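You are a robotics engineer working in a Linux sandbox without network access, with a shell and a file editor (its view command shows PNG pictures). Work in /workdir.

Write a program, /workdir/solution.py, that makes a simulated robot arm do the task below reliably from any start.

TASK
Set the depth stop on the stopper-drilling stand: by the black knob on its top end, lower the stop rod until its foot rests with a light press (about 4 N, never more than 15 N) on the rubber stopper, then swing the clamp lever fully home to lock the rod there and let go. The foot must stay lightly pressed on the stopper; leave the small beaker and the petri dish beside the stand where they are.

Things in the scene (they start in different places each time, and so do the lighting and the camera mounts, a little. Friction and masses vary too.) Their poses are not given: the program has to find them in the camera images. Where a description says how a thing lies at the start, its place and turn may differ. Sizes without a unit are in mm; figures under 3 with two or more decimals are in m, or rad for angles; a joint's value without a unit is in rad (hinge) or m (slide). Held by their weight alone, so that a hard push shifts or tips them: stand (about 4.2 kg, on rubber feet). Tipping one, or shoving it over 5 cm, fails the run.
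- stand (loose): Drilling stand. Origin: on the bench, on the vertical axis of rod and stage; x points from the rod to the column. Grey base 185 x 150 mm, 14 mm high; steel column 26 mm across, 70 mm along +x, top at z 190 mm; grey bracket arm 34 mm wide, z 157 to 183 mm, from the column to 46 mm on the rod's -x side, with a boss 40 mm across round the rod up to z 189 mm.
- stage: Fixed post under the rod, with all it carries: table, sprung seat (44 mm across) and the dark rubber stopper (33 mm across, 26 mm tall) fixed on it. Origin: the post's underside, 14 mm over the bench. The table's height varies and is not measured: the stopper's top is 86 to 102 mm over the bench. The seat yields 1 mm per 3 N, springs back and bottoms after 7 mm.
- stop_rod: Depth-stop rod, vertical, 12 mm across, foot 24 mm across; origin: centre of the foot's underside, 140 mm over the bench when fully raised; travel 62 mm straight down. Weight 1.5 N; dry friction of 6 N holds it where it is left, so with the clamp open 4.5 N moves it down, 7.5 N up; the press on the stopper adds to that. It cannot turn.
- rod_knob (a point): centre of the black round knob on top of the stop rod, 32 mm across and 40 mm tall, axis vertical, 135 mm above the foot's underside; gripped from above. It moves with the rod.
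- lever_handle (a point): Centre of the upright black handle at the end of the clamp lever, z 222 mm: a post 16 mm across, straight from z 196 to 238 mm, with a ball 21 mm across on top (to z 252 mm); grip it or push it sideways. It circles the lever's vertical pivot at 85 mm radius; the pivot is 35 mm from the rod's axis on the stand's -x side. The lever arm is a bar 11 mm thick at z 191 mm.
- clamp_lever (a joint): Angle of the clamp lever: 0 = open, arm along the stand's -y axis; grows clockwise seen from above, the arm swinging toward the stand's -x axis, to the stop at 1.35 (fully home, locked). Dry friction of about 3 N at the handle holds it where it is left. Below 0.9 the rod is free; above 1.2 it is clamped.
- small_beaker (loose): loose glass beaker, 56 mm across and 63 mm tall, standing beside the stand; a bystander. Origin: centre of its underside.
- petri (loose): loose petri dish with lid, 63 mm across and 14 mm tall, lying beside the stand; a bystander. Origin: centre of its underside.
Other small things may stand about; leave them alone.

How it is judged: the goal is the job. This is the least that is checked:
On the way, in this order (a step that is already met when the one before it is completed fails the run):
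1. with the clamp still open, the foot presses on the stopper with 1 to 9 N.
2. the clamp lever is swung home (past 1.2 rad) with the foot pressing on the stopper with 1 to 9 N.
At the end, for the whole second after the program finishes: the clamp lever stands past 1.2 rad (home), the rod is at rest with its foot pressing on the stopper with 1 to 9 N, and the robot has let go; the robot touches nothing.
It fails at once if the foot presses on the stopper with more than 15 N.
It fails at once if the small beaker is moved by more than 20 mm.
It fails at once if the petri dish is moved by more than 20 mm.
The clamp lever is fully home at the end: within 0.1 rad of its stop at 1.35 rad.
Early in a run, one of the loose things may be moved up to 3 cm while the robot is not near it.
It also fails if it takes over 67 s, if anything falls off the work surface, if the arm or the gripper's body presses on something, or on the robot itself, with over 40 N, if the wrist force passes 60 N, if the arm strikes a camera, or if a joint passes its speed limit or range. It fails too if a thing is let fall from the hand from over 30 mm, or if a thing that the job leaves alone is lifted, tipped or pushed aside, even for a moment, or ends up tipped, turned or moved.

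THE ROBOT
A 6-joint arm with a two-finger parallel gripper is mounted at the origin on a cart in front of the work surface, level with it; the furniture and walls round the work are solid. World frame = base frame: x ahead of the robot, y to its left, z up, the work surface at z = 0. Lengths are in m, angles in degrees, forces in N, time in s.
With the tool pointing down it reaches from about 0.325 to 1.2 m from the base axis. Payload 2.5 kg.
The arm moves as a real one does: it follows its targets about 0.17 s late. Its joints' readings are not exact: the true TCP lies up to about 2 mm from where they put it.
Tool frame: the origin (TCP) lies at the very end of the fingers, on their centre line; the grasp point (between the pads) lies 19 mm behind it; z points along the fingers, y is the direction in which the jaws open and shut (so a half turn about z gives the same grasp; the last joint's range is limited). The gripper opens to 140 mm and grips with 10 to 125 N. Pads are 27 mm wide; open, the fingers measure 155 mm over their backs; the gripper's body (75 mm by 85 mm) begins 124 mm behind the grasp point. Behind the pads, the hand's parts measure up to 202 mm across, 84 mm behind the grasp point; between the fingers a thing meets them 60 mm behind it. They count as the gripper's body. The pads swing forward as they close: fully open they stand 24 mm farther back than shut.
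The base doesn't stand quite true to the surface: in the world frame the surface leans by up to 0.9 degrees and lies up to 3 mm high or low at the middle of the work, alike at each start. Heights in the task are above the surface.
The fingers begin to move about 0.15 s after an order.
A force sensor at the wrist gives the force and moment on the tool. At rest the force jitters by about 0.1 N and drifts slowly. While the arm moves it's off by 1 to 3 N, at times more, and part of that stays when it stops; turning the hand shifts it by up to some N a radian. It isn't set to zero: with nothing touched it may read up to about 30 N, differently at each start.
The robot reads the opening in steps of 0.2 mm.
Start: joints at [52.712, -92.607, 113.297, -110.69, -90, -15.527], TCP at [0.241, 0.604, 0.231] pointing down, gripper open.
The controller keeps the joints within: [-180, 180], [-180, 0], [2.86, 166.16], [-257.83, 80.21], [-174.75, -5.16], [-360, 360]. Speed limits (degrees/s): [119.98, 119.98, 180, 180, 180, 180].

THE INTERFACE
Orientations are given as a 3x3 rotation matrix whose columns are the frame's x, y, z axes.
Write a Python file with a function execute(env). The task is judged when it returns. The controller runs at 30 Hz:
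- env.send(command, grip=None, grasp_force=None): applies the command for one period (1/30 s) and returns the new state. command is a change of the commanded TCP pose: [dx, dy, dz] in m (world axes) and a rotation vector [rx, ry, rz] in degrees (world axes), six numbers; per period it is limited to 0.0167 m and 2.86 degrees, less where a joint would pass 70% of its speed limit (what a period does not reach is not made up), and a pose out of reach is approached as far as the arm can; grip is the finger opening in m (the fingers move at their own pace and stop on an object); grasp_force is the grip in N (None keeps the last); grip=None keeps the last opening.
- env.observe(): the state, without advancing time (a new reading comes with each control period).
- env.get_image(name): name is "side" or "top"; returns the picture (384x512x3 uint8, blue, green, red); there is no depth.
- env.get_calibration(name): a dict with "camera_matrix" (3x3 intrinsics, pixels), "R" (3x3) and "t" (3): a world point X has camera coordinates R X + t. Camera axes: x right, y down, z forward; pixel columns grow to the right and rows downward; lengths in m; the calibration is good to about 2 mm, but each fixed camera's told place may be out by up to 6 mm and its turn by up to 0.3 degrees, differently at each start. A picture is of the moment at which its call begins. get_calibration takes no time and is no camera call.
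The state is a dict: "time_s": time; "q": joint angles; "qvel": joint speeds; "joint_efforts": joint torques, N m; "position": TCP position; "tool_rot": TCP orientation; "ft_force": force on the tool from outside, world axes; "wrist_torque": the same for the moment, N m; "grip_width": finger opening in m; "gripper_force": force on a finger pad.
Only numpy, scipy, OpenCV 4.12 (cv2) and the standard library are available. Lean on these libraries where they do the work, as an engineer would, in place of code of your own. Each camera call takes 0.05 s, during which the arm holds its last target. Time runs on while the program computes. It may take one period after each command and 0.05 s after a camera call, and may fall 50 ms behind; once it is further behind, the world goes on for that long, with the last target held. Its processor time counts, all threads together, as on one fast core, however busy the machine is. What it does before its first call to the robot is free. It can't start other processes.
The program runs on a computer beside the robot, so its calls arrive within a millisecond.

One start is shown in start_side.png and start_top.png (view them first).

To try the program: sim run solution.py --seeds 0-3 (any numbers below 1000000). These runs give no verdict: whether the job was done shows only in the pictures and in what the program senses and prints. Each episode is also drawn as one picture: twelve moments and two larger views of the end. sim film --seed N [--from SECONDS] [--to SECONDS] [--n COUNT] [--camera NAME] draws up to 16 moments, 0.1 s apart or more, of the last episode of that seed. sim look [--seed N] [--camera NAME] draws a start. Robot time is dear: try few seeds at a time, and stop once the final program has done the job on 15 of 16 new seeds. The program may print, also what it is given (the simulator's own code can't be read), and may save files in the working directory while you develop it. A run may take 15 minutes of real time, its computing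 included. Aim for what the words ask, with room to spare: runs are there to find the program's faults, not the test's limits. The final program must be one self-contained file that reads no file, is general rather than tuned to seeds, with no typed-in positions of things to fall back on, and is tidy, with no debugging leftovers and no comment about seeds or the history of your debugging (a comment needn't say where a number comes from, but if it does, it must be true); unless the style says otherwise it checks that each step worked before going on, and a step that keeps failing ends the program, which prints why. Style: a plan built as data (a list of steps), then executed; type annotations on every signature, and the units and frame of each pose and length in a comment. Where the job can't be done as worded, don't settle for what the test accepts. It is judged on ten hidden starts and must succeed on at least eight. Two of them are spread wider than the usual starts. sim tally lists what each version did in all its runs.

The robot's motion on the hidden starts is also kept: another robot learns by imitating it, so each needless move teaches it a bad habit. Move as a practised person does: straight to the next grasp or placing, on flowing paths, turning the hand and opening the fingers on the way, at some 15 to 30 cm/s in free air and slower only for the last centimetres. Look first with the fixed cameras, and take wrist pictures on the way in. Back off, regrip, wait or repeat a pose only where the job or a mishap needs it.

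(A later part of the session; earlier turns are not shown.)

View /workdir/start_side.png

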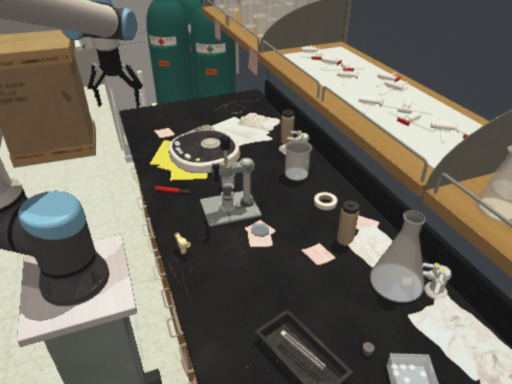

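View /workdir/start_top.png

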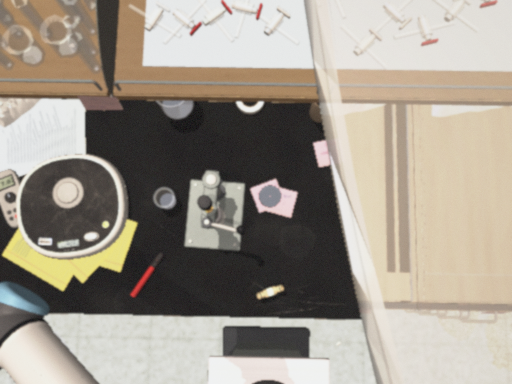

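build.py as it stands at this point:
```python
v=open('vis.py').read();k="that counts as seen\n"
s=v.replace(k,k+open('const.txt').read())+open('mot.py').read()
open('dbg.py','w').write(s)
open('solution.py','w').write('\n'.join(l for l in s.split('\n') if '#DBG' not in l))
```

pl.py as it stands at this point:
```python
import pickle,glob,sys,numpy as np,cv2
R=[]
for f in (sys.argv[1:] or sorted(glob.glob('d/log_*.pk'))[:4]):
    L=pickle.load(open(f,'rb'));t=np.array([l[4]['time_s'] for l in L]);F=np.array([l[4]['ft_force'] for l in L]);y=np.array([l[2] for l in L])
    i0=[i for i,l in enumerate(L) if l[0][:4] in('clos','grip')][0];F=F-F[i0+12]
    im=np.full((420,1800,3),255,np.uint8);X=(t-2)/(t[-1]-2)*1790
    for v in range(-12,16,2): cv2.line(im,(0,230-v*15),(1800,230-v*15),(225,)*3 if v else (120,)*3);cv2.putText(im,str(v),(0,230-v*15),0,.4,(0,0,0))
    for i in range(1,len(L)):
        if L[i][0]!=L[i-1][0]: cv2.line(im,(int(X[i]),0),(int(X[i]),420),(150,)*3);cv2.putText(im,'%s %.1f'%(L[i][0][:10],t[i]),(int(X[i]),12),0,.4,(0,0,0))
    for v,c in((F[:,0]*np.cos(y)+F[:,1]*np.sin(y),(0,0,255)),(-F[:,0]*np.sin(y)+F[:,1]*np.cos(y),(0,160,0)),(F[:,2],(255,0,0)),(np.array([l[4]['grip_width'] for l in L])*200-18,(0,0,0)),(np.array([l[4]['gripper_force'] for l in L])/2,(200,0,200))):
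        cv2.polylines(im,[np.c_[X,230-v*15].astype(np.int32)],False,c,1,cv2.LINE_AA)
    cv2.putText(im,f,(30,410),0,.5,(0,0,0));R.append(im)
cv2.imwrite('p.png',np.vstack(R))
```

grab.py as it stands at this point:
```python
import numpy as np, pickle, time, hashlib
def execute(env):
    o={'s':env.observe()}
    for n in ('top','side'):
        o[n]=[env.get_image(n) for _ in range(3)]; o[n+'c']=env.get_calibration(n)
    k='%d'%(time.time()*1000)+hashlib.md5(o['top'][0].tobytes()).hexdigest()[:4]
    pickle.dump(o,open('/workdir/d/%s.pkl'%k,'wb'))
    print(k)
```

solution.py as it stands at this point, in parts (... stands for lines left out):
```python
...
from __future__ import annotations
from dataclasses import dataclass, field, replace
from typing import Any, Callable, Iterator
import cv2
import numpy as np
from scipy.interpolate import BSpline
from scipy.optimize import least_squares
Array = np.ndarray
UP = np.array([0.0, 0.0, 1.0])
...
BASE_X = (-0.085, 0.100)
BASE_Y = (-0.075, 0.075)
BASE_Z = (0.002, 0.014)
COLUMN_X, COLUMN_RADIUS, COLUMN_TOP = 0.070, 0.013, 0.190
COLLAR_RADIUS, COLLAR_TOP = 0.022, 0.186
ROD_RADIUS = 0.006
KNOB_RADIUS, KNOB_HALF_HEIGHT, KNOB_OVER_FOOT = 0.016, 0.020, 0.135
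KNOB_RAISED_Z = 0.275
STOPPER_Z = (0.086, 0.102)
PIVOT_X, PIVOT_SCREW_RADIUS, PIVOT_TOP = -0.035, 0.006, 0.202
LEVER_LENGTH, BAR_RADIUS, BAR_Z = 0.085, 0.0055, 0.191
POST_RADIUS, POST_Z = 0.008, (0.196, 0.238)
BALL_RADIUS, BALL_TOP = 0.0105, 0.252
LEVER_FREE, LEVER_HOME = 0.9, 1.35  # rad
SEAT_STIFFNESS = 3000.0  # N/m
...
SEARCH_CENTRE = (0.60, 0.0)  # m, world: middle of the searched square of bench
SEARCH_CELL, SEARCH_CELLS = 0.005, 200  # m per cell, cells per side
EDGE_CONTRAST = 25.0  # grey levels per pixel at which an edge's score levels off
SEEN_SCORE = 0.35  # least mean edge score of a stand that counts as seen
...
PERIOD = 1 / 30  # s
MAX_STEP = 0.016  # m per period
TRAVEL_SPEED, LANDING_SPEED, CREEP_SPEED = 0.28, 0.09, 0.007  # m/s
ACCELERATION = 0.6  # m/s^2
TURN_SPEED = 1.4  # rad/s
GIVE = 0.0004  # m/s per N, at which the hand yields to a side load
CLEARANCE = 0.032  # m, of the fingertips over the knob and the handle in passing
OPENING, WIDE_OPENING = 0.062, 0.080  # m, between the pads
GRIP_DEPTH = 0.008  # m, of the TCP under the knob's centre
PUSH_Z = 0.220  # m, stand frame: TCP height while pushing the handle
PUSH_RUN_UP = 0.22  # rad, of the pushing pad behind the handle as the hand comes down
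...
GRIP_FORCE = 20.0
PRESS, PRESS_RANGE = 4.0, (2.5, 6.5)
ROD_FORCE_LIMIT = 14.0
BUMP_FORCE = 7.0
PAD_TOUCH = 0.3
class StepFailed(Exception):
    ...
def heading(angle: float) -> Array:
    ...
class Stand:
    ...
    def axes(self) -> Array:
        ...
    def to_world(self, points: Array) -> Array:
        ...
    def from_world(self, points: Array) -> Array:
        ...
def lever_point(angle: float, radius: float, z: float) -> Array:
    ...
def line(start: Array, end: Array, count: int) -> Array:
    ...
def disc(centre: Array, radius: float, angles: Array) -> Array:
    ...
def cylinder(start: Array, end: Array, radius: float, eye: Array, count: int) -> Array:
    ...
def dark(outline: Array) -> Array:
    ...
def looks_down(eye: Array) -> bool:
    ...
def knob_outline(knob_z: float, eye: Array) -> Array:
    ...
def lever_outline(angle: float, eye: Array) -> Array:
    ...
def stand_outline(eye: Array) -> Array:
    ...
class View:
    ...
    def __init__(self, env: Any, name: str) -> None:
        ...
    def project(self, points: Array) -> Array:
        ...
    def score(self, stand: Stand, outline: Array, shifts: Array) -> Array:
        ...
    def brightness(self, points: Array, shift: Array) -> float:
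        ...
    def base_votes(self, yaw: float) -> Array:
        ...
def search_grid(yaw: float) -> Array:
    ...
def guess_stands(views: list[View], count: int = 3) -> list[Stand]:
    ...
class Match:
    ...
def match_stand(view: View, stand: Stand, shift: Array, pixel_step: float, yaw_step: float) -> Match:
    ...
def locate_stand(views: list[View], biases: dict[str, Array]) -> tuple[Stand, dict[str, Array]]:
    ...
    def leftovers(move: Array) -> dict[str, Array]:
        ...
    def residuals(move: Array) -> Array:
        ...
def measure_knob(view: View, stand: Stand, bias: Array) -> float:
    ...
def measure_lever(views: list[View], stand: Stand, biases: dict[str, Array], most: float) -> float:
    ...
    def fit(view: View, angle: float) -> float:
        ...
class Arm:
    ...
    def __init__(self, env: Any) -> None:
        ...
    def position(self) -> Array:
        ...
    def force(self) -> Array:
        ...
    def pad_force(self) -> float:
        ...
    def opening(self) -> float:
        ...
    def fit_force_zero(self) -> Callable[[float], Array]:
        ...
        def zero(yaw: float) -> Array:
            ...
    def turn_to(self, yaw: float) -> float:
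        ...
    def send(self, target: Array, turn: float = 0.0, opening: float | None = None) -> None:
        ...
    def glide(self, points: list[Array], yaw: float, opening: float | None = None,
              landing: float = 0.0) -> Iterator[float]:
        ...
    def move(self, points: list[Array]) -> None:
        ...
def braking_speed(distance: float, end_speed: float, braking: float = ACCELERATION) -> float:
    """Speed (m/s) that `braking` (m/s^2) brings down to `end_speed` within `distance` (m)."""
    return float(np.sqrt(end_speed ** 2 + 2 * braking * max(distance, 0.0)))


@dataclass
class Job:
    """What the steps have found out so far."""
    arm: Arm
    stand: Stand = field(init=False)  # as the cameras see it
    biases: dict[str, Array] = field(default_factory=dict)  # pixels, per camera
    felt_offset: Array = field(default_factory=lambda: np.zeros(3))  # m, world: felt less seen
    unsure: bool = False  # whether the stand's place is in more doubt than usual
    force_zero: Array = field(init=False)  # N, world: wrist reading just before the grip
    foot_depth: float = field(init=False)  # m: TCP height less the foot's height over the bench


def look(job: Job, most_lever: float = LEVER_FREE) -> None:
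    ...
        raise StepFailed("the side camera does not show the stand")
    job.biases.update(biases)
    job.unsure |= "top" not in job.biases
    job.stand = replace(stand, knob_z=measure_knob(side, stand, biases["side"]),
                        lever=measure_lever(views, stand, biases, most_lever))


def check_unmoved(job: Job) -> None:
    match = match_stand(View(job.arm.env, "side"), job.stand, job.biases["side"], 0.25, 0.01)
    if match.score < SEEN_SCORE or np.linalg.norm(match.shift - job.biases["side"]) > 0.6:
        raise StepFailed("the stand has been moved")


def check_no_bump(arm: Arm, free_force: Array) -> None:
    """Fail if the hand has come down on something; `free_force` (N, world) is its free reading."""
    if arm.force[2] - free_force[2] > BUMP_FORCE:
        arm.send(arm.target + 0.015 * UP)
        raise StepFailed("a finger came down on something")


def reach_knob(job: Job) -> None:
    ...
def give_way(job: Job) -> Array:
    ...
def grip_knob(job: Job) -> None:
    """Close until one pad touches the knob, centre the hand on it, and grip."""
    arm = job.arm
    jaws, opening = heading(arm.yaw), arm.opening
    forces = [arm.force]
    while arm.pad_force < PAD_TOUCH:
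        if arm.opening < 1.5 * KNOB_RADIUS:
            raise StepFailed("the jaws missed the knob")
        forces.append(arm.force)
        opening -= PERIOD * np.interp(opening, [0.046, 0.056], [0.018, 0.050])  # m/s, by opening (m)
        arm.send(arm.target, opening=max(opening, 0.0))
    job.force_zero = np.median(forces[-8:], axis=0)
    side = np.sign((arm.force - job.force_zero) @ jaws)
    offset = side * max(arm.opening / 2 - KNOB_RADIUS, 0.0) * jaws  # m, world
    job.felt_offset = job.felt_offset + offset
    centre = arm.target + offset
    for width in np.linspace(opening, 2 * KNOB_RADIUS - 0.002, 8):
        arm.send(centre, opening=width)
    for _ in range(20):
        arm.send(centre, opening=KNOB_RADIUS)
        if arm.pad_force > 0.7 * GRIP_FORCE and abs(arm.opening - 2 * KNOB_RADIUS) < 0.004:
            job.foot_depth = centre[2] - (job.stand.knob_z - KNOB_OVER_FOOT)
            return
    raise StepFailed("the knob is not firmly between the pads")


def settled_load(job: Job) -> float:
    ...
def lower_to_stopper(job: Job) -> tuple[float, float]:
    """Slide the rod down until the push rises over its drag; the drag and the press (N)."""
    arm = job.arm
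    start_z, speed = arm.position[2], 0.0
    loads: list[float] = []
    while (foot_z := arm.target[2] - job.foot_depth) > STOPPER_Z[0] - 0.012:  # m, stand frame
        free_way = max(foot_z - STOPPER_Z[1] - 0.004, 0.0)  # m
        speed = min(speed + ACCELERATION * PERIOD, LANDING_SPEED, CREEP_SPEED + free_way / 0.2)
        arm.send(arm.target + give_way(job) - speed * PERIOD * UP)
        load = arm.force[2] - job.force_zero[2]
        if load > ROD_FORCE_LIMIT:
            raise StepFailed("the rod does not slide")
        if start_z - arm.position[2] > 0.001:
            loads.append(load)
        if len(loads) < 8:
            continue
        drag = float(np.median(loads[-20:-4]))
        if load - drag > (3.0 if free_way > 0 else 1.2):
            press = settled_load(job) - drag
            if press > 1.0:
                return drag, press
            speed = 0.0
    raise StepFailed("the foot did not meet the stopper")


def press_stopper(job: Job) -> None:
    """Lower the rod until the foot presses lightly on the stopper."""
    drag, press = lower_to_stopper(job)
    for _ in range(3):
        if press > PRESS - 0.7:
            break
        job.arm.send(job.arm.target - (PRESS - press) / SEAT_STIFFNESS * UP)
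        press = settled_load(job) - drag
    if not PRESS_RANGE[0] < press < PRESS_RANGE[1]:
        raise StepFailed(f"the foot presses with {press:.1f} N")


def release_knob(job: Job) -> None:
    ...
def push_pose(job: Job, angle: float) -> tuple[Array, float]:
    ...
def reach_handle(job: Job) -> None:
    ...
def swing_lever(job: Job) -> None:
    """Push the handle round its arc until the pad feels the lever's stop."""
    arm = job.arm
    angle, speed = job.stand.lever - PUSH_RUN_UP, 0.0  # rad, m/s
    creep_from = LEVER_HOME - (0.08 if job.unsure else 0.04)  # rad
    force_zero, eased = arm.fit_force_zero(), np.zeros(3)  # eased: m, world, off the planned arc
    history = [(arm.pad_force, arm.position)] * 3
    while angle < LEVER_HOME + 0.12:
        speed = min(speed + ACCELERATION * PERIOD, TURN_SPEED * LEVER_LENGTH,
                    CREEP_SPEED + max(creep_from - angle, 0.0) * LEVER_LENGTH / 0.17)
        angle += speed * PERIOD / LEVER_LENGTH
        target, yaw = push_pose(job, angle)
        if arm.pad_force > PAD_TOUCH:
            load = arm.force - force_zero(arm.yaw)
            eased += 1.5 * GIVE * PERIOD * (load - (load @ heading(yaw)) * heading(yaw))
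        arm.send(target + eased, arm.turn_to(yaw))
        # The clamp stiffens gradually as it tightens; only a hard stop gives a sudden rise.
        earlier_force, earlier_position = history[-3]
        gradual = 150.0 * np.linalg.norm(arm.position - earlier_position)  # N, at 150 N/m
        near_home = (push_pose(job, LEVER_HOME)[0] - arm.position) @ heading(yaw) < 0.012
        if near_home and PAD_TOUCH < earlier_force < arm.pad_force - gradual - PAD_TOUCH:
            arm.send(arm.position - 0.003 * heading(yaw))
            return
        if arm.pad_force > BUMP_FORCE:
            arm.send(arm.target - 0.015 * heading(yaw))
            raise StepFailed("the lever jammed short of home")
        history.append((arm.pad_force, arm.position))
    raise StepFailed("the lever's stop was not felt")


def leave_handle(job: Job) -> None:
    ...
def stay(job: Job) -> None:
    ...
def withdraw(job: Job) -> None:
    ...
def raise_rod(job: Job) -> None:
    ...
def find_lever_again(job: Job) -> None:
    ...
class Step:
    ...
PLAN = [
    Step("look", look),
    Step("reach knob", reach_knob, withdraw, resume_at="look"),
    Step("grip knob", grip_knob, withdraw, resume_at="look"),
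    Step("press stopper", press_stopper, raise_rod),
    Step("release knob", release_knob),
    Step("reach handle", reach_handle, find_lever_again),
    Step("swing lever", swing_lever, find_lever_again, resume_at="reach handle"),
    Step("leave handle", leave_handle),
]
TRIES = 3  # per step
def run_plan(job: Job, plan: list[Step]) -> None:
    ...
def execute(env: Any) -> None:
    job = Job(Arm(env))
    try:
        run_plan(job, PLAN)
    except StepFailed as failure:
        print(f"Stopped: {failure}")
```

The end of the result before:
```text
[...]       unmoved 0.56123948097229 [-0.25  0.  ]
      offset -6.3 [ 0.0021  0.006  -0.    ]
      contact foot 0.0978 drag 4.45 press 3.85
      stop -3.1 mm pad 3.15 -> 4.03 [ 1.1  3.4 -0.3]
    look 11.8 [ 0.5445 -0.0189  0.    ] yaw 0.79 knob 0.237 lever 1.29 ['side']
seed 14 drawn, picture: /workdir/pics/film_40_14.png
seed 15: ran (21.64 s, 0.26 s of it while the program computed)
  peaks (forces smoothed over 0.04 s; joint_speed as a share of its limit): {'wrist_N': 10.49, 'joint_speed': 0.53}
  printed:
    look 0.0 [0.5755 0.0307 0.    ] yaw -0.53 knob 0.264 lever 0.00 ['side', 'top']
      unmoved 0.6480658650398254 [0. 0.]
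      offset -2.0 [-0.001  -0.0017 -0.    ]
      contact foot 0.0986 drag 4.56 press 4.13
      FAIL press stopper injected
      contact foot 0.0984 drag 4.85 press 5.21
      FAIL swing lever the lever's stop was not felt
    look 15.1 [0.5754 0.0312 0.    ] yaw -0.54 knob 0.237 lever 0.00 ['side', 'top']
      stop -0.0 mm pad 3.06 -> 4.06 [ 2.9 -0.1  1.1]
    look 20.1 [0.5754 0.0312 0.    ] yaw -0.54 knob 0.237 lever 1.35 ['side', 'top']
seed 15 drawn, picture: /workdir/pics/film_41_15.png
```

```bash
cd /workdir; python3 - <<'E'
s=open('mot.py').read()
if 'job.press' not in s:
    s=s.replace('''height over the bench
''','''height over the bench
    press: float = field(init=False)  # N, of the foot on the stopper
    stop_angle: float = field(init=False)  # rad: lever angle at which its stop was felt
''')
    s=s.replace('''{press:.1f} N")
''','''{press:.1f} N")
    job.press = press
''')
    s=s.replace('''near_home = (push_pose(job, LEVER_HOME)[0] - arm.position) @ heading(yaw) < 0.012
        if near_home and''','''to_home = (push_pose(job, LEVER_HOME)[0] - arm.position) @ heading(yaw)  # m
        if to_home < 0.012 and''')
    s=s.replace('''            arm.send(arm.position - 0.003''','''            job.stop_angle = LEVER_HOME - to_home / LEVER_LENGTH
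            arm.send(arm.position - 0.003''')
    s=s.replace('''Stopped: {failure}")
''','''Stopped: {failure}")
    else:
        print(f"Done: press {job.press:.1f} N, lever's stop felt at {job.stop_angle:.2f} rad")
''')
    open('mot.py','w').write(s)
E
python3 build.py; grep -c DBG solution.py; sed -n '1,62p;265,400p' solution.py; sim run solution.py --seeds 100-107 | grep -v printed
```

```text
0
"""Set the depth stop of the stopper-drilling stand and lock it with the clamp lever.

Units: m, rad, N, s, unless a comment says otherwise.
World frame: the robot's base frame, z up.
Stand frame: origin on the bench under the rod, x toward the column, z up.
"""
from __future__ import annotations

from dataclasses import dataclass, field, replace
from typing import Any, Callable, Iterator

import cv2
import numpy as np
from scipy.interpolate import BSpline
from scipy.optimize import least_squares

Array = np.ndarray
UP = np.array([0.0, 0.0, 1.0])

# The stand: lengths and positions in m, stand frame.
BASE_X = (-0.085, 0.100)
BASE_Y = (-0.075, 0.075)
BASE_Z = (0.002, 0.014)
COLUMN_X, COLUMN_RADIUS, COLUMN_TOP = 0.070, 0.013, 0.190
COLLAR_RADIUS, COLLAR_TOP = 0.022, 0.186
ROD_RADIUS = 0.006
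KNOB_RADIUS, KNOB_HALF_HEIGHT, KNOB_OVER_FOOT = 0.016, 0.020, 0.135
KNOB_RAISED_Z = 0.275
STOPPER_Z = (0.086, 0.102)
PIVOT_X, PIVOT_SCREW_RADIUS, PIVOT_TOP = -0.035, 0.006, 0.202
LEVER_LENGTH, BAR_RADIUS, BAR_Z = 0.085, 0.0055, 0.191
POST_RADIUS, POST_Z = 0.008, (0.196, 0.238)
BALL_RADIUS, BALL_TOP = 0.0105, 0.252
LEVER_FREE, LEVER_HOME = 0.9, 1.35  # rad
SEAT_STIFFNESS = 3000.0  # N/m

# Vision.
SEARCH_CENTRE = (0.60, 0.0)  # m, world: middle of the searched square of bench
SEARCH_CELL, SEARCH_CELLS = 0.005, 200  # m per cell, cells per side
EDGE_CONTRAST = 25.0  # grey levels per pixel at which an edge's score levels off
SEEN_SCORE = 0.35  # least mean edge score of a stand that counts as seen

# Motion.
PERIOD = 1 / 30  # s
MAX_STEP = 0.016  # m per period
TRAVEL_SPEED, LANDING_SPEED, CREEP_SPEED = 0.28, 0.09, 0.007  # m/s
ACCELERATION = 0.6  # m/s^2
TURN_SPEED = 1.4  # rad/s
GIVE = 0.0004  # m/s per N, at which the hand yields to a side load
CLEARANCE = 0.032  # m, of the fingertips over the knob and the handle in passing
OPENING, WIDE_OPENING = 0.062, 0.080  # m, between the pads
GRIP_DEPTH = 0.008  # m, of the TCP under the knob's centre
PUSH_Z = 0.220  # m, stand frame: TCP height while pushing the handle
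PUSH_RUN_UP = 0.22  # rad, of the pushing pad behind the handle as the hand comes down

# Forces, N.
GRIP_FORCE = 20.0
PRESS, PRESS_RANGE = 4.0, (2.5, 6.5)
ROD_FORCE_LIMIT = 14.0
BUMP_FORCE = 7.0
PAD_TOUCH = 0.3

    best = int(np.argmax([sum(match.score ** 2 for match in matches) for matches in rough]))
    guess = guesses[best]
    fine = [match_stand(view, replace(guess, yaw=match.yaw), match.shift, 0.25, 0.008)
            for view, match in zip(views, rough[best])]
    seen = [(view, match) for view, match in zip(views, fine) if match.score > SEEN_SCORE]
    if not seen:
        raise StepFailed("the stand is not to be seen")
    middle = guess.origin + 0.1 * UP  # m, world

    def leftovers(move: Array) -> dict[str, Array]:
        return {view.name: view.project(middle) + match.shift - view.project(middle + [*move, 0.0])
                for view, match in seen}

    def residuals(move: Array) -> Array:
        return np.concatenate([left - biases.get(name, 0.0)
                               for name, left in leftovers(move).items()])

    move = least_squares(residuals, np.zeros(2), method="lm").x  # m, world
    yaw = np.average([match.yaw for _, match in seen],
                     weights=[match.score ** 2 for _, match in seen])
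    return Stand(guess.origin + [*move, 0.0], float(yaw)), leftovers(move)


def measure_knob(view: View, stand: Stand, bias: Array) -> float:
    """Height (m, stand frame) of the knob's centre, from where it hides the bright rod."""
    eye = stand.from_world(view.eye)
    rim = np.arctan2(eye[1], eye[0]) + np.linspace(-0.2, 0.2, 3)
    heights = np.arange(STOPPER_Z[1] + KNOB_OVER_FOOT, KNOB_RAISED_Z + 0.006, 0.001)
    scores = [view.score(stand, dark(disc((z - KNOB_HALF_HEIGHT) * UP, KNOB_RADIUS, rim)), bias[None])[0]
              + view.score(stand, knob_outline(z, eye), bias[None])[0] for z in heights]
    return float(heights[np.argmax(scores)])


def measure_lever(views: list[View], stand: Stand, biases: dict[str, Array], most: float) -> float:
    """The lever's angle (rad, up to `most`), from its bright bar and its black handle."""
    def fit(view: View, angle: float) -> float:
        bias, eye = biases[view.name], stand.from_world(view.eye)
        score = view.score(stand, lever_outline(angle, eye), bias[None])[0]
        if looks_down(eye):
            return score
        post = np.linspace(*(lever_point(angle, LEVER_LENGTH, z) for z in POST_Z), 6)
        return score - view.brightness(stand.to_world(post), bias)

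    seen = [view for view in views if view.name in biases]
    return float(max(np.arange(0.0, most, 0.03), key=lambda a: sum(fit(view, a) for view in seen)))


class Arm:
    """The arm, with its tool pointing down."""

    def __init__(self, env: Any) -> None:
        self.env = env
        self.state = env.observe()
        self.target = self.position  # m, world: commanded TCP
        jaws = self.state["tool_rot"][:, 1]
        self.yaw = float(np.arctan2(jaws[1], jaws[0]))  # rad, world: commanded line of the jaws
        self.free_readings = [(self.yaw, self.force)]  # rad and N, world, with the pads untouched

    @property
    def position(self) -> Array:
        """Measured TCP (m, world)."""
        return np.array(self.state["position"])

    @property
    def force(self) -> Array:
        """Wrist force (N, world), not zeroed."""
        return np.array(self.state["ft_force"])

    @property
    def pad_force(self) -> float:
        """Force on a finger pad (N)."""
        return float(self.state["gripper_force"])

    @property
    def opening(self) -> float:
        """Gap between the pads (m)."""
        return float(self.state["grip_width"])

    def fit_force_zero(self) -> Callable[[float], Array]:
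        """The wrist's reading with nothing touched (N, world), as a function of yaw (rad)."""
        yaws, forces = (np.array(column) for column in zip(*self.free_readings))
        basis = np.column_stack([np.ones(len(yaws)), np.exp(1j * yaws)])
        fixed, turning = np.linalg.lstsq(basis, forces[:, 0] + 1j * forces[:, 1], rcond=None)[0]
        vertical = np.median(forces[:, 2])

        def zero(yaw: float) -> Array:
            level = fixed + turning * np.exp(1j * yaw)
            return np.array([level.real, level.imag, vertical])

        return zero

    def turn_to(self, yaw: float) -> float:
        """Shortest turn (rad) that lays the jaws along `yaw` (rad, world)."""
        return (yaw - self.yaw + np.pi / 2) % np.pi - np.pi / 2

    def send(self, target: Array, turn: float = 0.0, opening: float | None = None) -> None:
        """For one period, command the TCP (m, world), a turn (rad) and the opening (m)."""
        step = target - self.target
        step *= MAX_STEP / max(np.linalg.norm(step), MAX_STEP)
        self.state = self.env.send([*step, 0.0, 0.0, np.degrees(turn)], opening, GRIP_FORCE)
        self.target = self.target + step
        self.yaw += turn
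        if self.pad_force < PAD_TOUCH:
            self.free_readings.append((self.yaw, self.force))

    def glide(self, points: list[Array], yaw: float, opening: float | None = None,
              landing: float = 0.0) -> Iterator[float]:
        """Follow a polyline (m, world) with rounded corners, turning to `yaw` (rad) on the way.

        The last `landing` (m) is taken slowly. Yields the distance left (m) after each period.
        """
        corners = np.array([self.target, *points])
        knots = np.r_[0, 0, np.linspace(0, 1, len(corners) - 1), 1, 1]
        path = BSpline(knots, corners, 2)(np.linspace(0, 1, 200))
        along = np.r_[0, np.cumsum(np.linalg.norm(np.diff(path, axis=0), axis=1))]
        length, turn = along[-1], self.turn_to(yaw)
        top_speed = min(TRAVEL_SPEED, TURN_SPEED * length / max(abs(turn), 1e-6))
        left, speed = length, 0.0
        while left > 0:
            speed = min(top_speed, speed + ACCELERATION * PERIOD, braking_speed(left, 0.0),
                        braking_speed(left - landing, LANDING_SPEED))
            step = min(speed * PERIOD, left)
            left -= step
            self.send(np.array([np.interp(length - left, along, axis) for axis in path.T]),
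                      turn * step / length, opening)
            yield left

    def move(self, points: list[Array]) -> None:
        """Follow a polyline (m, world) without turning."""
        for _ in self.glide(points, self.yaw):
            pass


def braking_speed(distance: float, end_speed: float, braking: float = ACCELERATION) -> float:
    """Speed (m/s) that `braking` (m/s^2) brings down to `end_speed` within `distance` (m)."""
    return float(np.sqrt(end_speed ** 2 + 2 * braking * max(distance, 0.0)))
seed 100: ran (13.26 s, 0.07 s of it while the program computed)
  peaks (forces smoothed over 0.04 s; joint_speed as a share of its limit): {'wrist_N': 8.35, 'joint_speed': 0.52}
    Done: press 3.5 N, lever's stop felt at 1.36 rad
seed 101: ran (14.64 s, 0.09 s of it while the program computed)
  peaks (forces smoothed over 0.04 s; joint_speed as a share of its limit): {'wrist_N': 8.87, 'joint_speed': 0.54}
    Done: press 4.1 N, lever's stop felt at 1.38 rad
seed 102: ran (13.16 s, 0.07 s of it while the program computed)
  peaks (forces smoothed over 0.04 s; joint_speed as a share of its limit): {'wrist_N': 8.64, 'joint_speed': 0.54}
    Done: press 4.0 N, lever's stop felt at 1.38 rad
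seed 103: ran (13.43 s, 0.08 s of it while the program computed)
  peaks (forces smoothed over 0.04 s; joint_speed as a share of its limit): {'wrist_N': 9.63, 'joint_speed': 0.42}
    Done: press 4.0 N, lever's stop felt at 1.23 rad
seed 104: ran (12.91 s, 0.09 s of it while the program computed)
  peaks (forces smoothed over 0.04 s; joint_speed as a share of its limit): {'wrist_N': 8.07, 'joint_speed': 0.52}
    Done: press 3.5 N, lever's stop felt at 1.36 rad
seed 105: ran (14.06 s, 0.11 s of it while the program computed)
  peaks (forces smoothed over 0.04 s; joint_speed as a share of its limit): {'wrist_N': 8.81, 'joint_speed': 0.51}
    Done: press 4.1 N, lever's stop felt at 1.39 rad
seed 106: ran (12.9 s, 0.08 s of it while the program computed)
  peaks (forces smoothed over 0.04 s; joint_speed as a share of its limit): {'wrist_N': 8.52, 'joint_speed': 0.49}
    Done: press 3.9 N, lever's stop felt at 1.37 rad
seed 107: ran (15.0 s, 0.08 s of it while the program computed)
  peaks (forces smoothed over 0.04 s; joint_speed as a share of its limit): {'wrist_N': 8.61, 'joint_speed': 0.51}
    Done: press 3.9 N, lever's stop felt at 1.36 rad
seed 100 drawn, picture: /workdir/pics/film_49_100.png
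seed 101 drawn, picture: /workdir/pics/film_49_101.png
seed 102 drawn, picture: /workdir/pics/film_49_102.png
seed 103 drawn, picture: /workdir/pics/film_49_103.png
seed 104 drawn, picture: /workdir/pics/film_49_104.png
seed 105 drawn, picture: /workdir/pics/film_49_105.png
seed 106 drawn, picture: /workdir/pics/film_49_106.png
seed 107 drawn, picture: /workdir/pics/film_49_107.png
8 run
```

```bash
cd /workdir; rm d/log*; sim run dbg.py --seeds 103; python3 pl.py
```

View /workdir/p.png

View /workdir/pics/film_49_103.png

```text
seed 103: ran (13.62 s, 0.17 s of it while the program computed)
  peaks (forces smoothed over 0.04 s; joint_speed as a share of its limit): {'wrist_N': 9.63, 'joint_speed': 0.42}
  printed:
    look 0.0 [ 0.5141 -0.1829  0.    ] yaw 0.49 knob 0.260 lever 0.06 ['side']
      unmoved 0.5434958934783936 [0.   0.25]
      offset 9.6 [-0.0032 -0.0091  0.    ]
      contact foot 0.0928 drag 4.66 press 4.00
      stop -10.0 mm pad 3.02 -> 3.95 [ 1.2  2.4 -0. ]
    Done: press 4.0 N, lever's stop felt at 1.23 rad
    look 12.1 [ 0.5131 -0.1836  0.    ] yaw 0.48 knob 0.239 lever 1.29 ['side']
seed 103 drawn, picture: /workdir/pics/film_50_103.png
1 run
```

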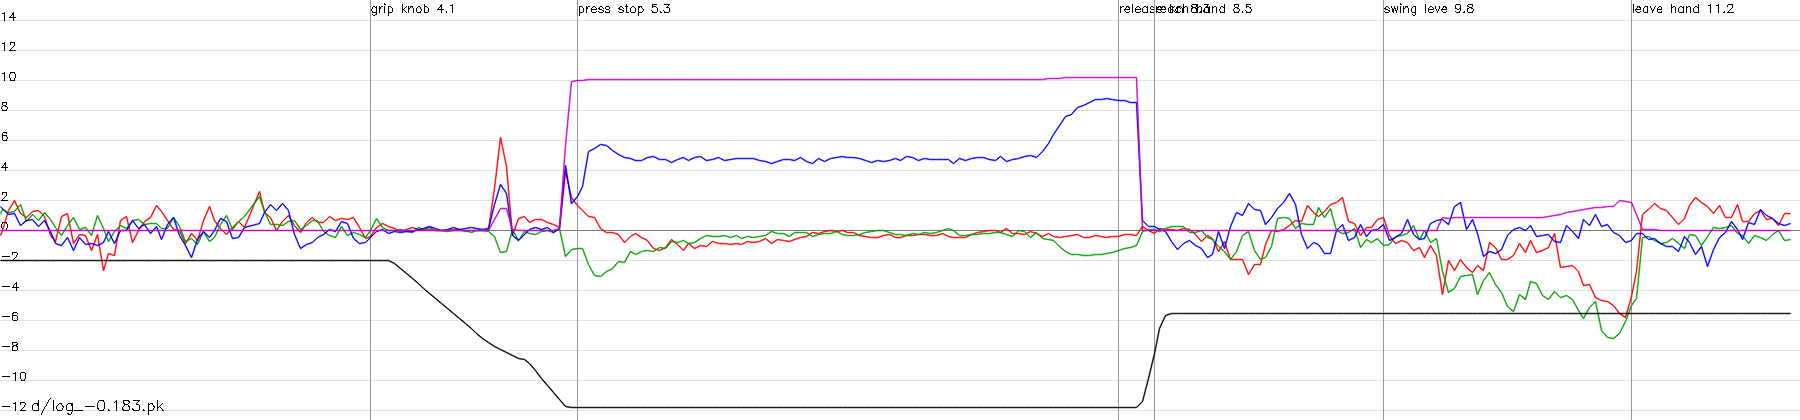

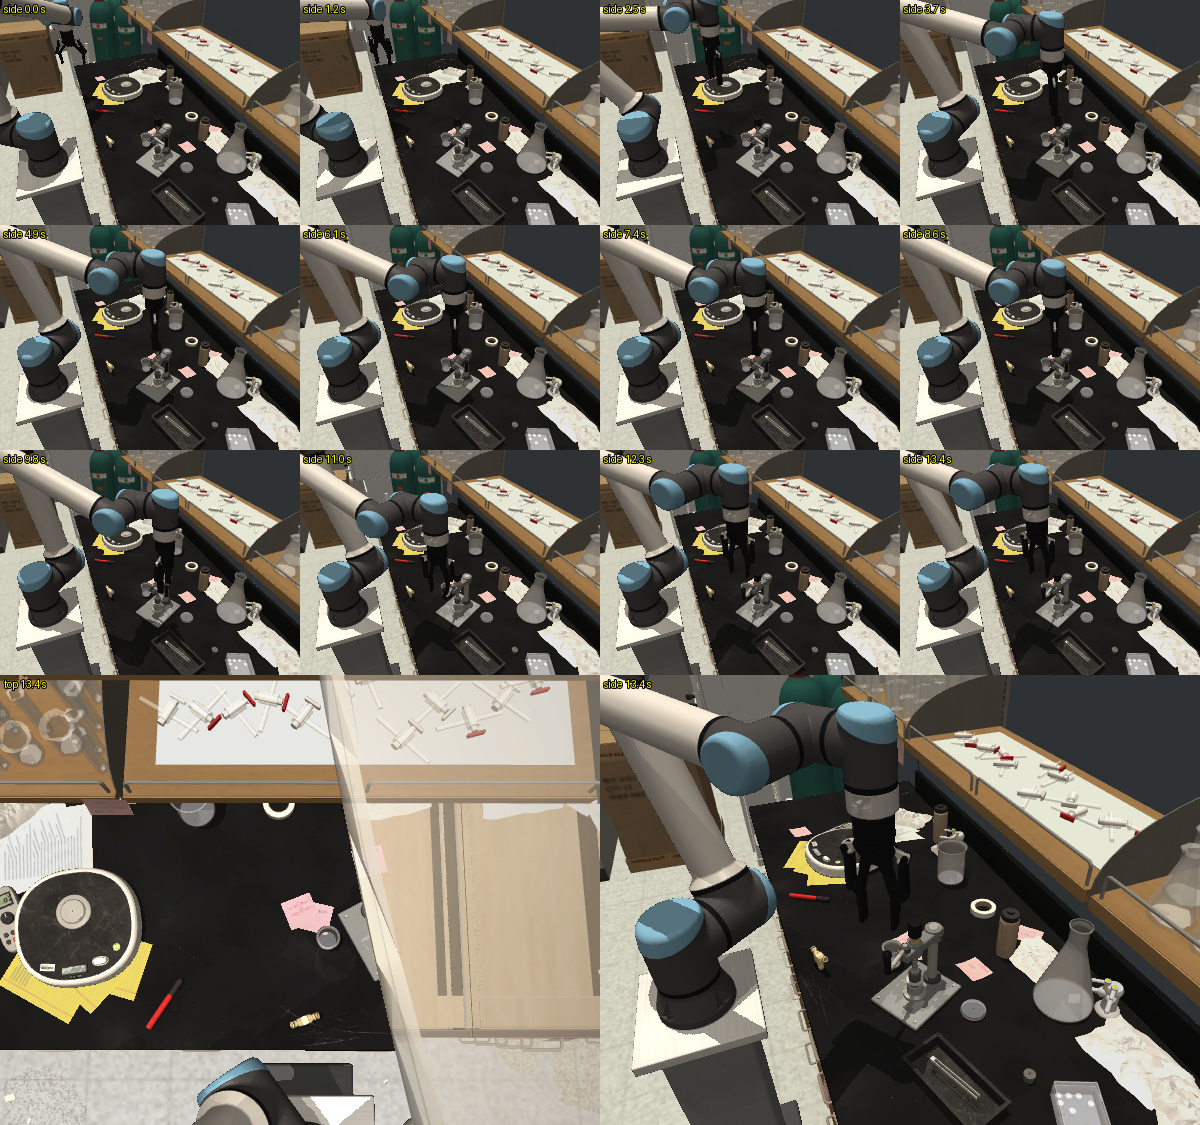

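```bash
cd /workdir; sim run grab.py --seeds 103 > g.log; mv d/$(grep -A1 printed g.log | tail -1 | tr -d ' ').pkl d/103.pkl
cat > lean.py <<'E'
import pickle,numpy as np,cv2,solution as V,time
class Env:
    def __init__(s,o): s.o=o
    def get_image(s,n): return s.o[n][0]
    def get_calibration(s,n): return s.o[n+'c']
D=[]
for s in [*range(20),103]:
    o=pickle.load(open(f'd/{s}.pkl','rb'));vs=[V.View(Env(o),n) for n in('side','top')]
    st,b=V.locate_stand(vs,{});k=V.measure_knob(vs[0],st,b['side']);r=[]
    P=[]
    for v in vs:
        G=np.array([[.002,0,.28],[0,.002,-.2],[0,0,0],[0,0,1.]])
        p=cv2.warpPerspective(v.grey,v.matrix@G,(210,380),flags=cv2.INTER_LINEAR|cv2.WARP_INVERSE_MAP)
        p=cv2.GaussianBlur(p,(0,0),1.2)
        P.append(np.tanh(cv2.merge([cv2.Sobel(p,-1,d,1-d,scale=1/8) for d in(0,1)])/15))
    m=cv2.matchTemplate(P[0],P[1][15:-15,15:-15],cv2.TM_CCORR_NORMED);_,q,_,c=cv2.minMaxLoc(m)
    d=(np.array(c)-15)*2
    print(s,round(q,2),d,((V.locate_stand(vs[:1],{})[0].origin-V.locate_stand(vs[1:],{})[0].origin)*1e3).round(1) if s not in(6,103) else '')
    if len(b)<2: continue
    for v in vs:
        ol=V.stand_outline(st.from_world(v.eye));sh=b[v.name]+.1*np.mgrid[-15:16,-15:16].reshape(2,-1).T
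        z=ol[:,0,2]
        for m in (z<.02,(z>.15)&(z<.24)): r+=list(sh[v.score(st,ol[m],sh).argmax()]-b[v.name])
    D.append(r)
print(np.mean(D,0).round(2),np.std(D,0).round(2))
E
python3 lean.py
```

```text
0 0.42 [-6 12] [-7.6 -2.   0. ]
1 0.43 [ 8 -4] [  5.8 -15.1   0. ]
2 0.35 [ 2 22] [-1.7  2.1  0. ]
3 0.42 [6 8] [ 0.6 -1.9  0. ]
4 0.4 [6 8] [ 3.1 -8.2  0. ]
5 0.41 [ 2 22] [-0.6  3.9  0. ]
6 0.33 [10 22] 
7 0.45 [-2 16] [-6.   2.3  0. ]
8 0.44 [4 2] [ 1.3 -6.7  0. ]
9 0.43 [-12  16] [-13.2   0.2   0. ]
10 0.4 [ 0 20] [-1.9  3.3  0. ]
11 0.37 [14 22] [9.8 1.2 0. ]
12 0.47 [-6 10] [-8.8 -0.6  0. ]
13 0.44 [-4 12] [-7.  -4.3  0. ]
14 0.43 [ 0 -2] [ -2.3 -13.4   0. ]
15 0.43 [2 8] [-2.3 -7.5  0. ]
16 0.42 [ 8 14] [ 4.2 -0.6  0. ]
17 0.51 [2 2] [ -0.4 -13.4   0. ]
18 0.37 [ 0 18] [-2.2  3.8  0. ]
19 0.41 [0 6] [-1.9 -6.9  0. ]
103 0.3 [ 0 16] 
[-0.23 -0.42  0.3   0.5  -0.76  0.14  0.35 -0.3 ] [0.11 0.19 0.23 0.27 0.24 0.17 0.2  0.19]
```

```bash
cd /workdir; python3 - <<'E'
s=open('mot.py').read()
s=s.replace("angle < LEVER_HOME + 0.12:","angle < LEVER_HOME + STOP_WINDOW / LEVER_LENGTH:").replace("to_home < 0.012","to_home < STOP_WINDOW")
s=s.replace(", braking: float = ACCELERATION)",")").replace("Speed (m/s) that `braking` (m/s^2) brings down to `end_speed` within","Speed (m/s) from which the hand can slow to `end_speed` (m/s) within").replace("2 * braking *","2 * ACCELERATION *")
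s=s.replace('''def check_unmoved(job: Job) -> None:
    match''','''def check_unmoved(job: Job) -> None:
    """Fail if the side camera no longer shows the stand where it was."""
    match''')
s=s.replace("centre = arm.target + offset\n","centre = arm.target + offset  # m, world\n").replace("arm.position[2], 0.0\n","arm.position[2], 0.0  # m (world), m/s\n")
s=s.replace("0.015 * UP)\n","0.015 * UP)  # m, world\n").replace("0.003 * heading(yaw))\n","0.003 * heading(yaw))  # m, world: eases off at once\n").replace("0.015 * heading(yaw))\n","0.015 * heading(yaw))  # m, world\n").replace("arm.position)] * 3\n","arm.position)] * 3  # N and m, world\n")
open('mot.py','w').write(s)
c=open('const.txt').read()
if 'STOP_WINDOW' not in c: c=c.replace("\n\n# Forces","\nSTOP_WINDOW = 0.018  # m along the handle's arc, either way, in which its stop is sought\n\n# Forces")
open('const.txt','w').write(c)
v=open('vis.py').read()
v=v.replace('''    scores = [view.score(stand, dark(disc((z - KNOB_HALF_HEIGHT) * UP, KNOB_RADIUS, rim)), bias[None])[0]
              + view.score(stand, knob_outline(z, eye), bias[None])[0] for z in heights]
    return float(heights[np.argmax(scores)])
''','''
    def fit(z: float) -> float:
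        over_rod = dark(disc((z - KNOB_HALF_HEIGHT) * UP, KNOB_RADIUS, rim))
        return sum(view.score(stand, outline, bias[None])[0]
                   for outline in (over_rod, knob_outline(z, eye)))

    return float(max(heights, key=fit))
''')
open('vis.py','w').write(v)
E
python3 build.py; sim run solution.py --seeds 200-207 | grep -v printed;  sim run solution.py --seeds 208-215 | grep -v printed
python3 - <<'E'
import cv2,glob,numpy as np
T=[cv2.imread(sorted(glob.glob(f'/workdir/pics/film_*_{s}.png'))[-1])[800:1060,740:1020] for s in range(200,216)]
cv2.imwrite('/workdir/end.png',cv2.resize(np.vstack([np.hstack(T[i:i+4]) for i in range(0,16,4)]),None,fx=1.6,fy=1.6,interpolation=cv2.INTER_CUBIC))
E
```

View /workdir/end.png

```text
seed 200: ran (14.69 s, 0.07 s of it while the program computed)
  peaks (forces smoothed over 0.04 s; joint_speed as a share of its limit): {'wrist_N': 8.45, 'joint_speed': 0.54}
    Done: press 3.8 N, lever's stop felt at 1.37 rad
seed 201: ran (14.49 s, 0.07 s of it while the program computed)
  peaks (forces smoothed over 0.04 s; joint_speed as a share of its limit): {'wrist_N': 8.74, 'joint_speed': 0.56}
    Done: press 4.0 N, lever's stop felt at 1.38 rad
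seed 202: ran (14.07 s, 0.08 s of it while the program computed)
  peaks (forces smoothed over 0.04 s; joint_speed as a share of its limit): {'wrist_N': 8.67, 'joint_speed': 0.44}
    Done: press 3.7 N, lever's stop felt at 1.37 rad
seed 203: ran (13.26 s, 0.07 s of it while the program computed)
  peaks (forces smoothed over 0.04 s; joint_speed as a share of its limit): {'wrist_N': 8.65, 'joint_speed': 0.5}
    Done: press 3.7 N, lever's stop felt at 1.38 rad
seed 204: ran (14.79 s, 0.07 s of it while the program computed)
  peaks (forces smoothed over 0.04 s; joint_speed as a share of its limit): {'wrist_N': 8.5, 'joint_speed': 0.54}
    Done: press 3.8 N, lever's stop felt at 1.37 rad
seed 205: ran (15.06 s, 0.07 s of it while the program computed)
  peaks (forces smoothed over 0.04 s; joint_speed as a share of its limit): {'wrist_N': 8.38, 'joint_speed': 0.5}
    Done: press 3.5 N, lever's stop felt at 1.36 rad
seed 206: ran (13.07 s, 0.08 s of it while the program computed)
  peaks (forces smoothed over 0.04 s; joint_speed as a share of its limit): {'wrist_N': 8.68, 'joint_speed': 0.55}
    Done: press 3.9 N, lever's stop felt at 1.37 rad
seed 207: ran (13.53 s, 0.08 s of it while the program computed)
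  peaks (forces smoothed over 0.04 s; joint_speed as a share of its limit): {'wrist_N': 8.64, 'joint_speed': 0.49}
    Done: press 3.8 N, lever's stop felt at 1.36 rad
seed 200 drawn, picture: /workdir/pics/film_59_200.png
seed 201 drawn, picture: /workdir/pics/film_59_201.png
seed 202 drawn, picture: /workdir/pics/film_59_202.png
seed 203 drawn, picture: /workdir/pics/film_59_203.png
seed 204 drawn, picture: /workdir/pics/film_59_204.png
seed 205 drawn, picture: /workdir/pics/film_59_205.png
seed 206 drawn, picture: /workdir/pics/film_59_206.png
seed 207 drawn, picture: /workdir/pics/film_59_207.png
8 run
seed 208: ran (14.84 s, 0.09 s of it while the program computed)
  peaks (forces smoothed over 0.04 s; joint_speed as a share of its limit): {'wrist_N': 8.66, 'joint_speed': 0.54}
    Done: press 3.8 N, lever's stop felt at 1.38 rad
seed 209: ran (14.54 s, 0.09 s of it while the program computed)
  peaks (forces smoothed over 0.04 s; joint_speed as a share of its limit): {'wrist_N': 8.25, 'joint_speed': 0.56}
    Done: press 3.5 N, lever's stop felt at 1.37 rad
seed 210: ran (11.8 s, 0.08 s of it while the program computed)
  peaks (forces smoothed over 0.04 s; joint_speed as a share of its limit): {'wrist_N': 8.31, 'joint_speed': 0.51}
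    Done: press 3.6 N, lever's stop felt at 1.35 rad
seed 211: ran (13.96 s, 0.07 s of it while the program computed)
  peaks (forces smoothed over 0.04 s; joint_speed as a share of its limit): {'wrist_N': 8.84, 'joint_speed': 0.48}
    Done: press 4.1 N, lever's stop felt at 1.36 rad
seed 212: ran (14.59 s, 0.07 s of it while the program computed)
  peaks (forces smoothed over 0.04 s; joint_speed as a share of its limit): {'wrist_N': 8.72, 'joint_speed': 0.49}
    Done: press 3.8 N, lever's stop felt at 1.38 rad
seed 213: ran (13.9 s, 0.08 s of it while the program computed)
  peaks (forces smoothed over 0.04 s; joint_speed as a share of its limit): {'wrist_N': 8.79, 'joint_speed': 0.49}
    Done: press 3.6 N, lever's stop felt at 1.37 rad
seed 214: ran (13.17 s, 0.08 s of it while the program computed)
  peaks (forces smoothed over 0.04 s; joint_speed as a share of its limit): {'wrist_N': 8.48, 'joint_speed': 0.43}
    Done: press 4.0 N, lever's stop felt at 1.37 rad
seed 215: ran (14.67 s, 0.08 s of it while the program computed)
  peaks (forces smoothed over 0.04 s; joint_speed as a share of its limit): {'wrist_N': 8.63, 'joint_speed': 0.55}
    Done: press 3.7 N, lever's stop felt at 1.38 rad
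seed 208 drawn, picture: /workdir/pics/film_67_208.png
seed 209 drawn, picture: /workdir/pics/film_67_209.png
seed 210 drawn, picture: /workdir/pics/film_67_210.png
seed 211 drawn, picture: /workdir/pics/film_67_211.png
seed 212 drawn, picture: /workdir/pics/film_67_212.png
seed 213 drawn, picture: /workdir/pics/film_67_213.png
seed 214 drawn, picture: /workdir/pics/film_67_214.png
seed 215 drawn, picture: /workdir/pics/film_67_215.png
8 run
```

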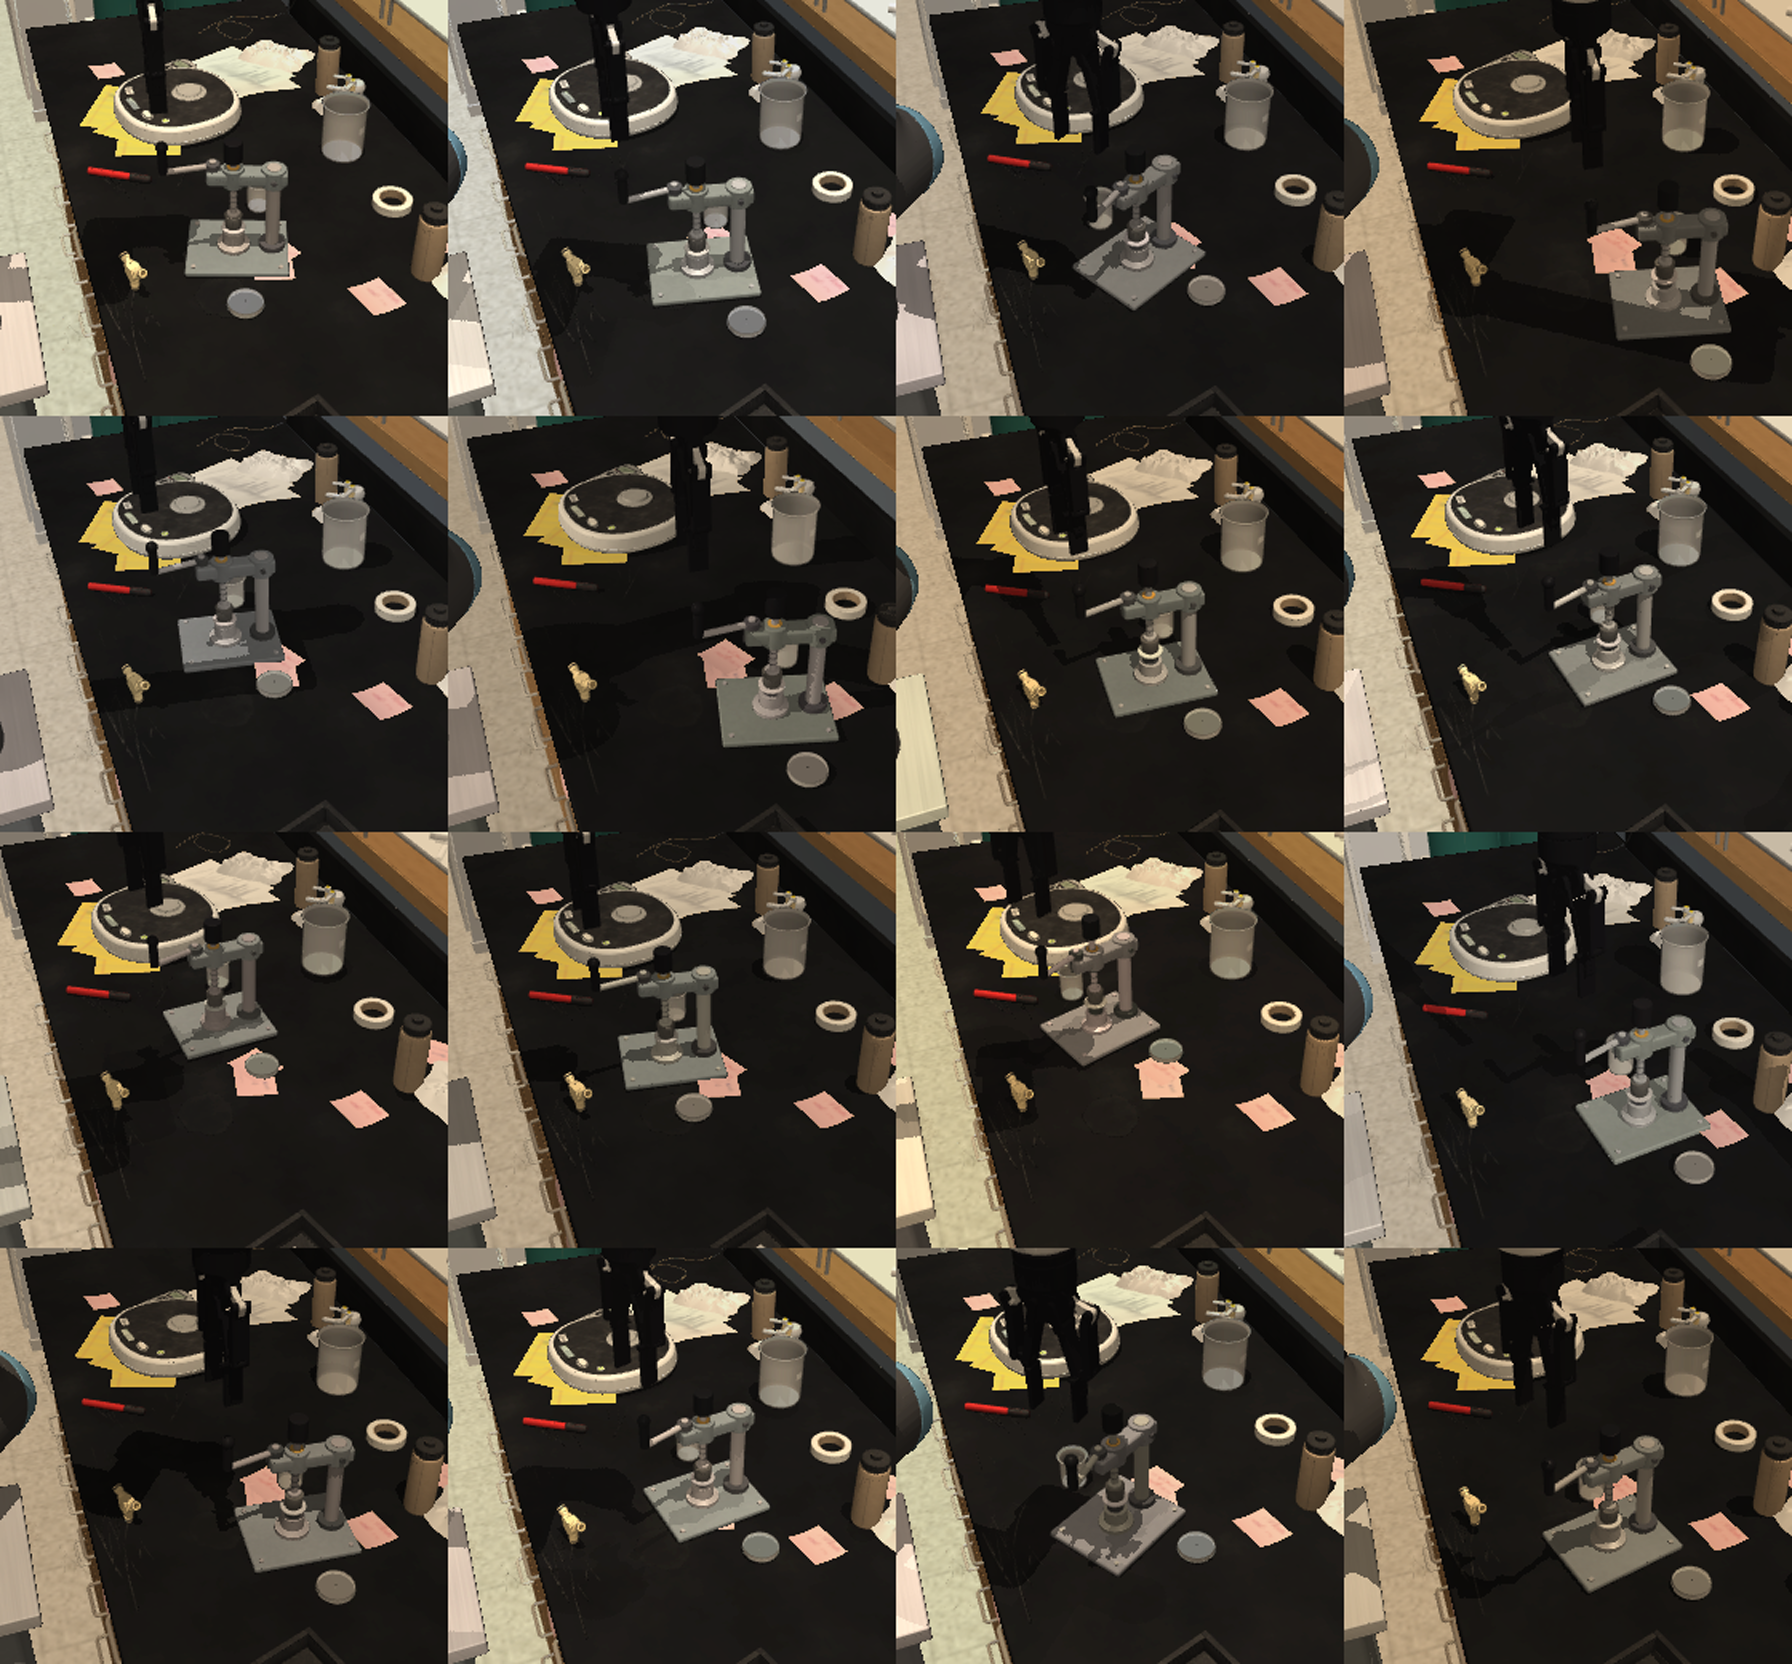

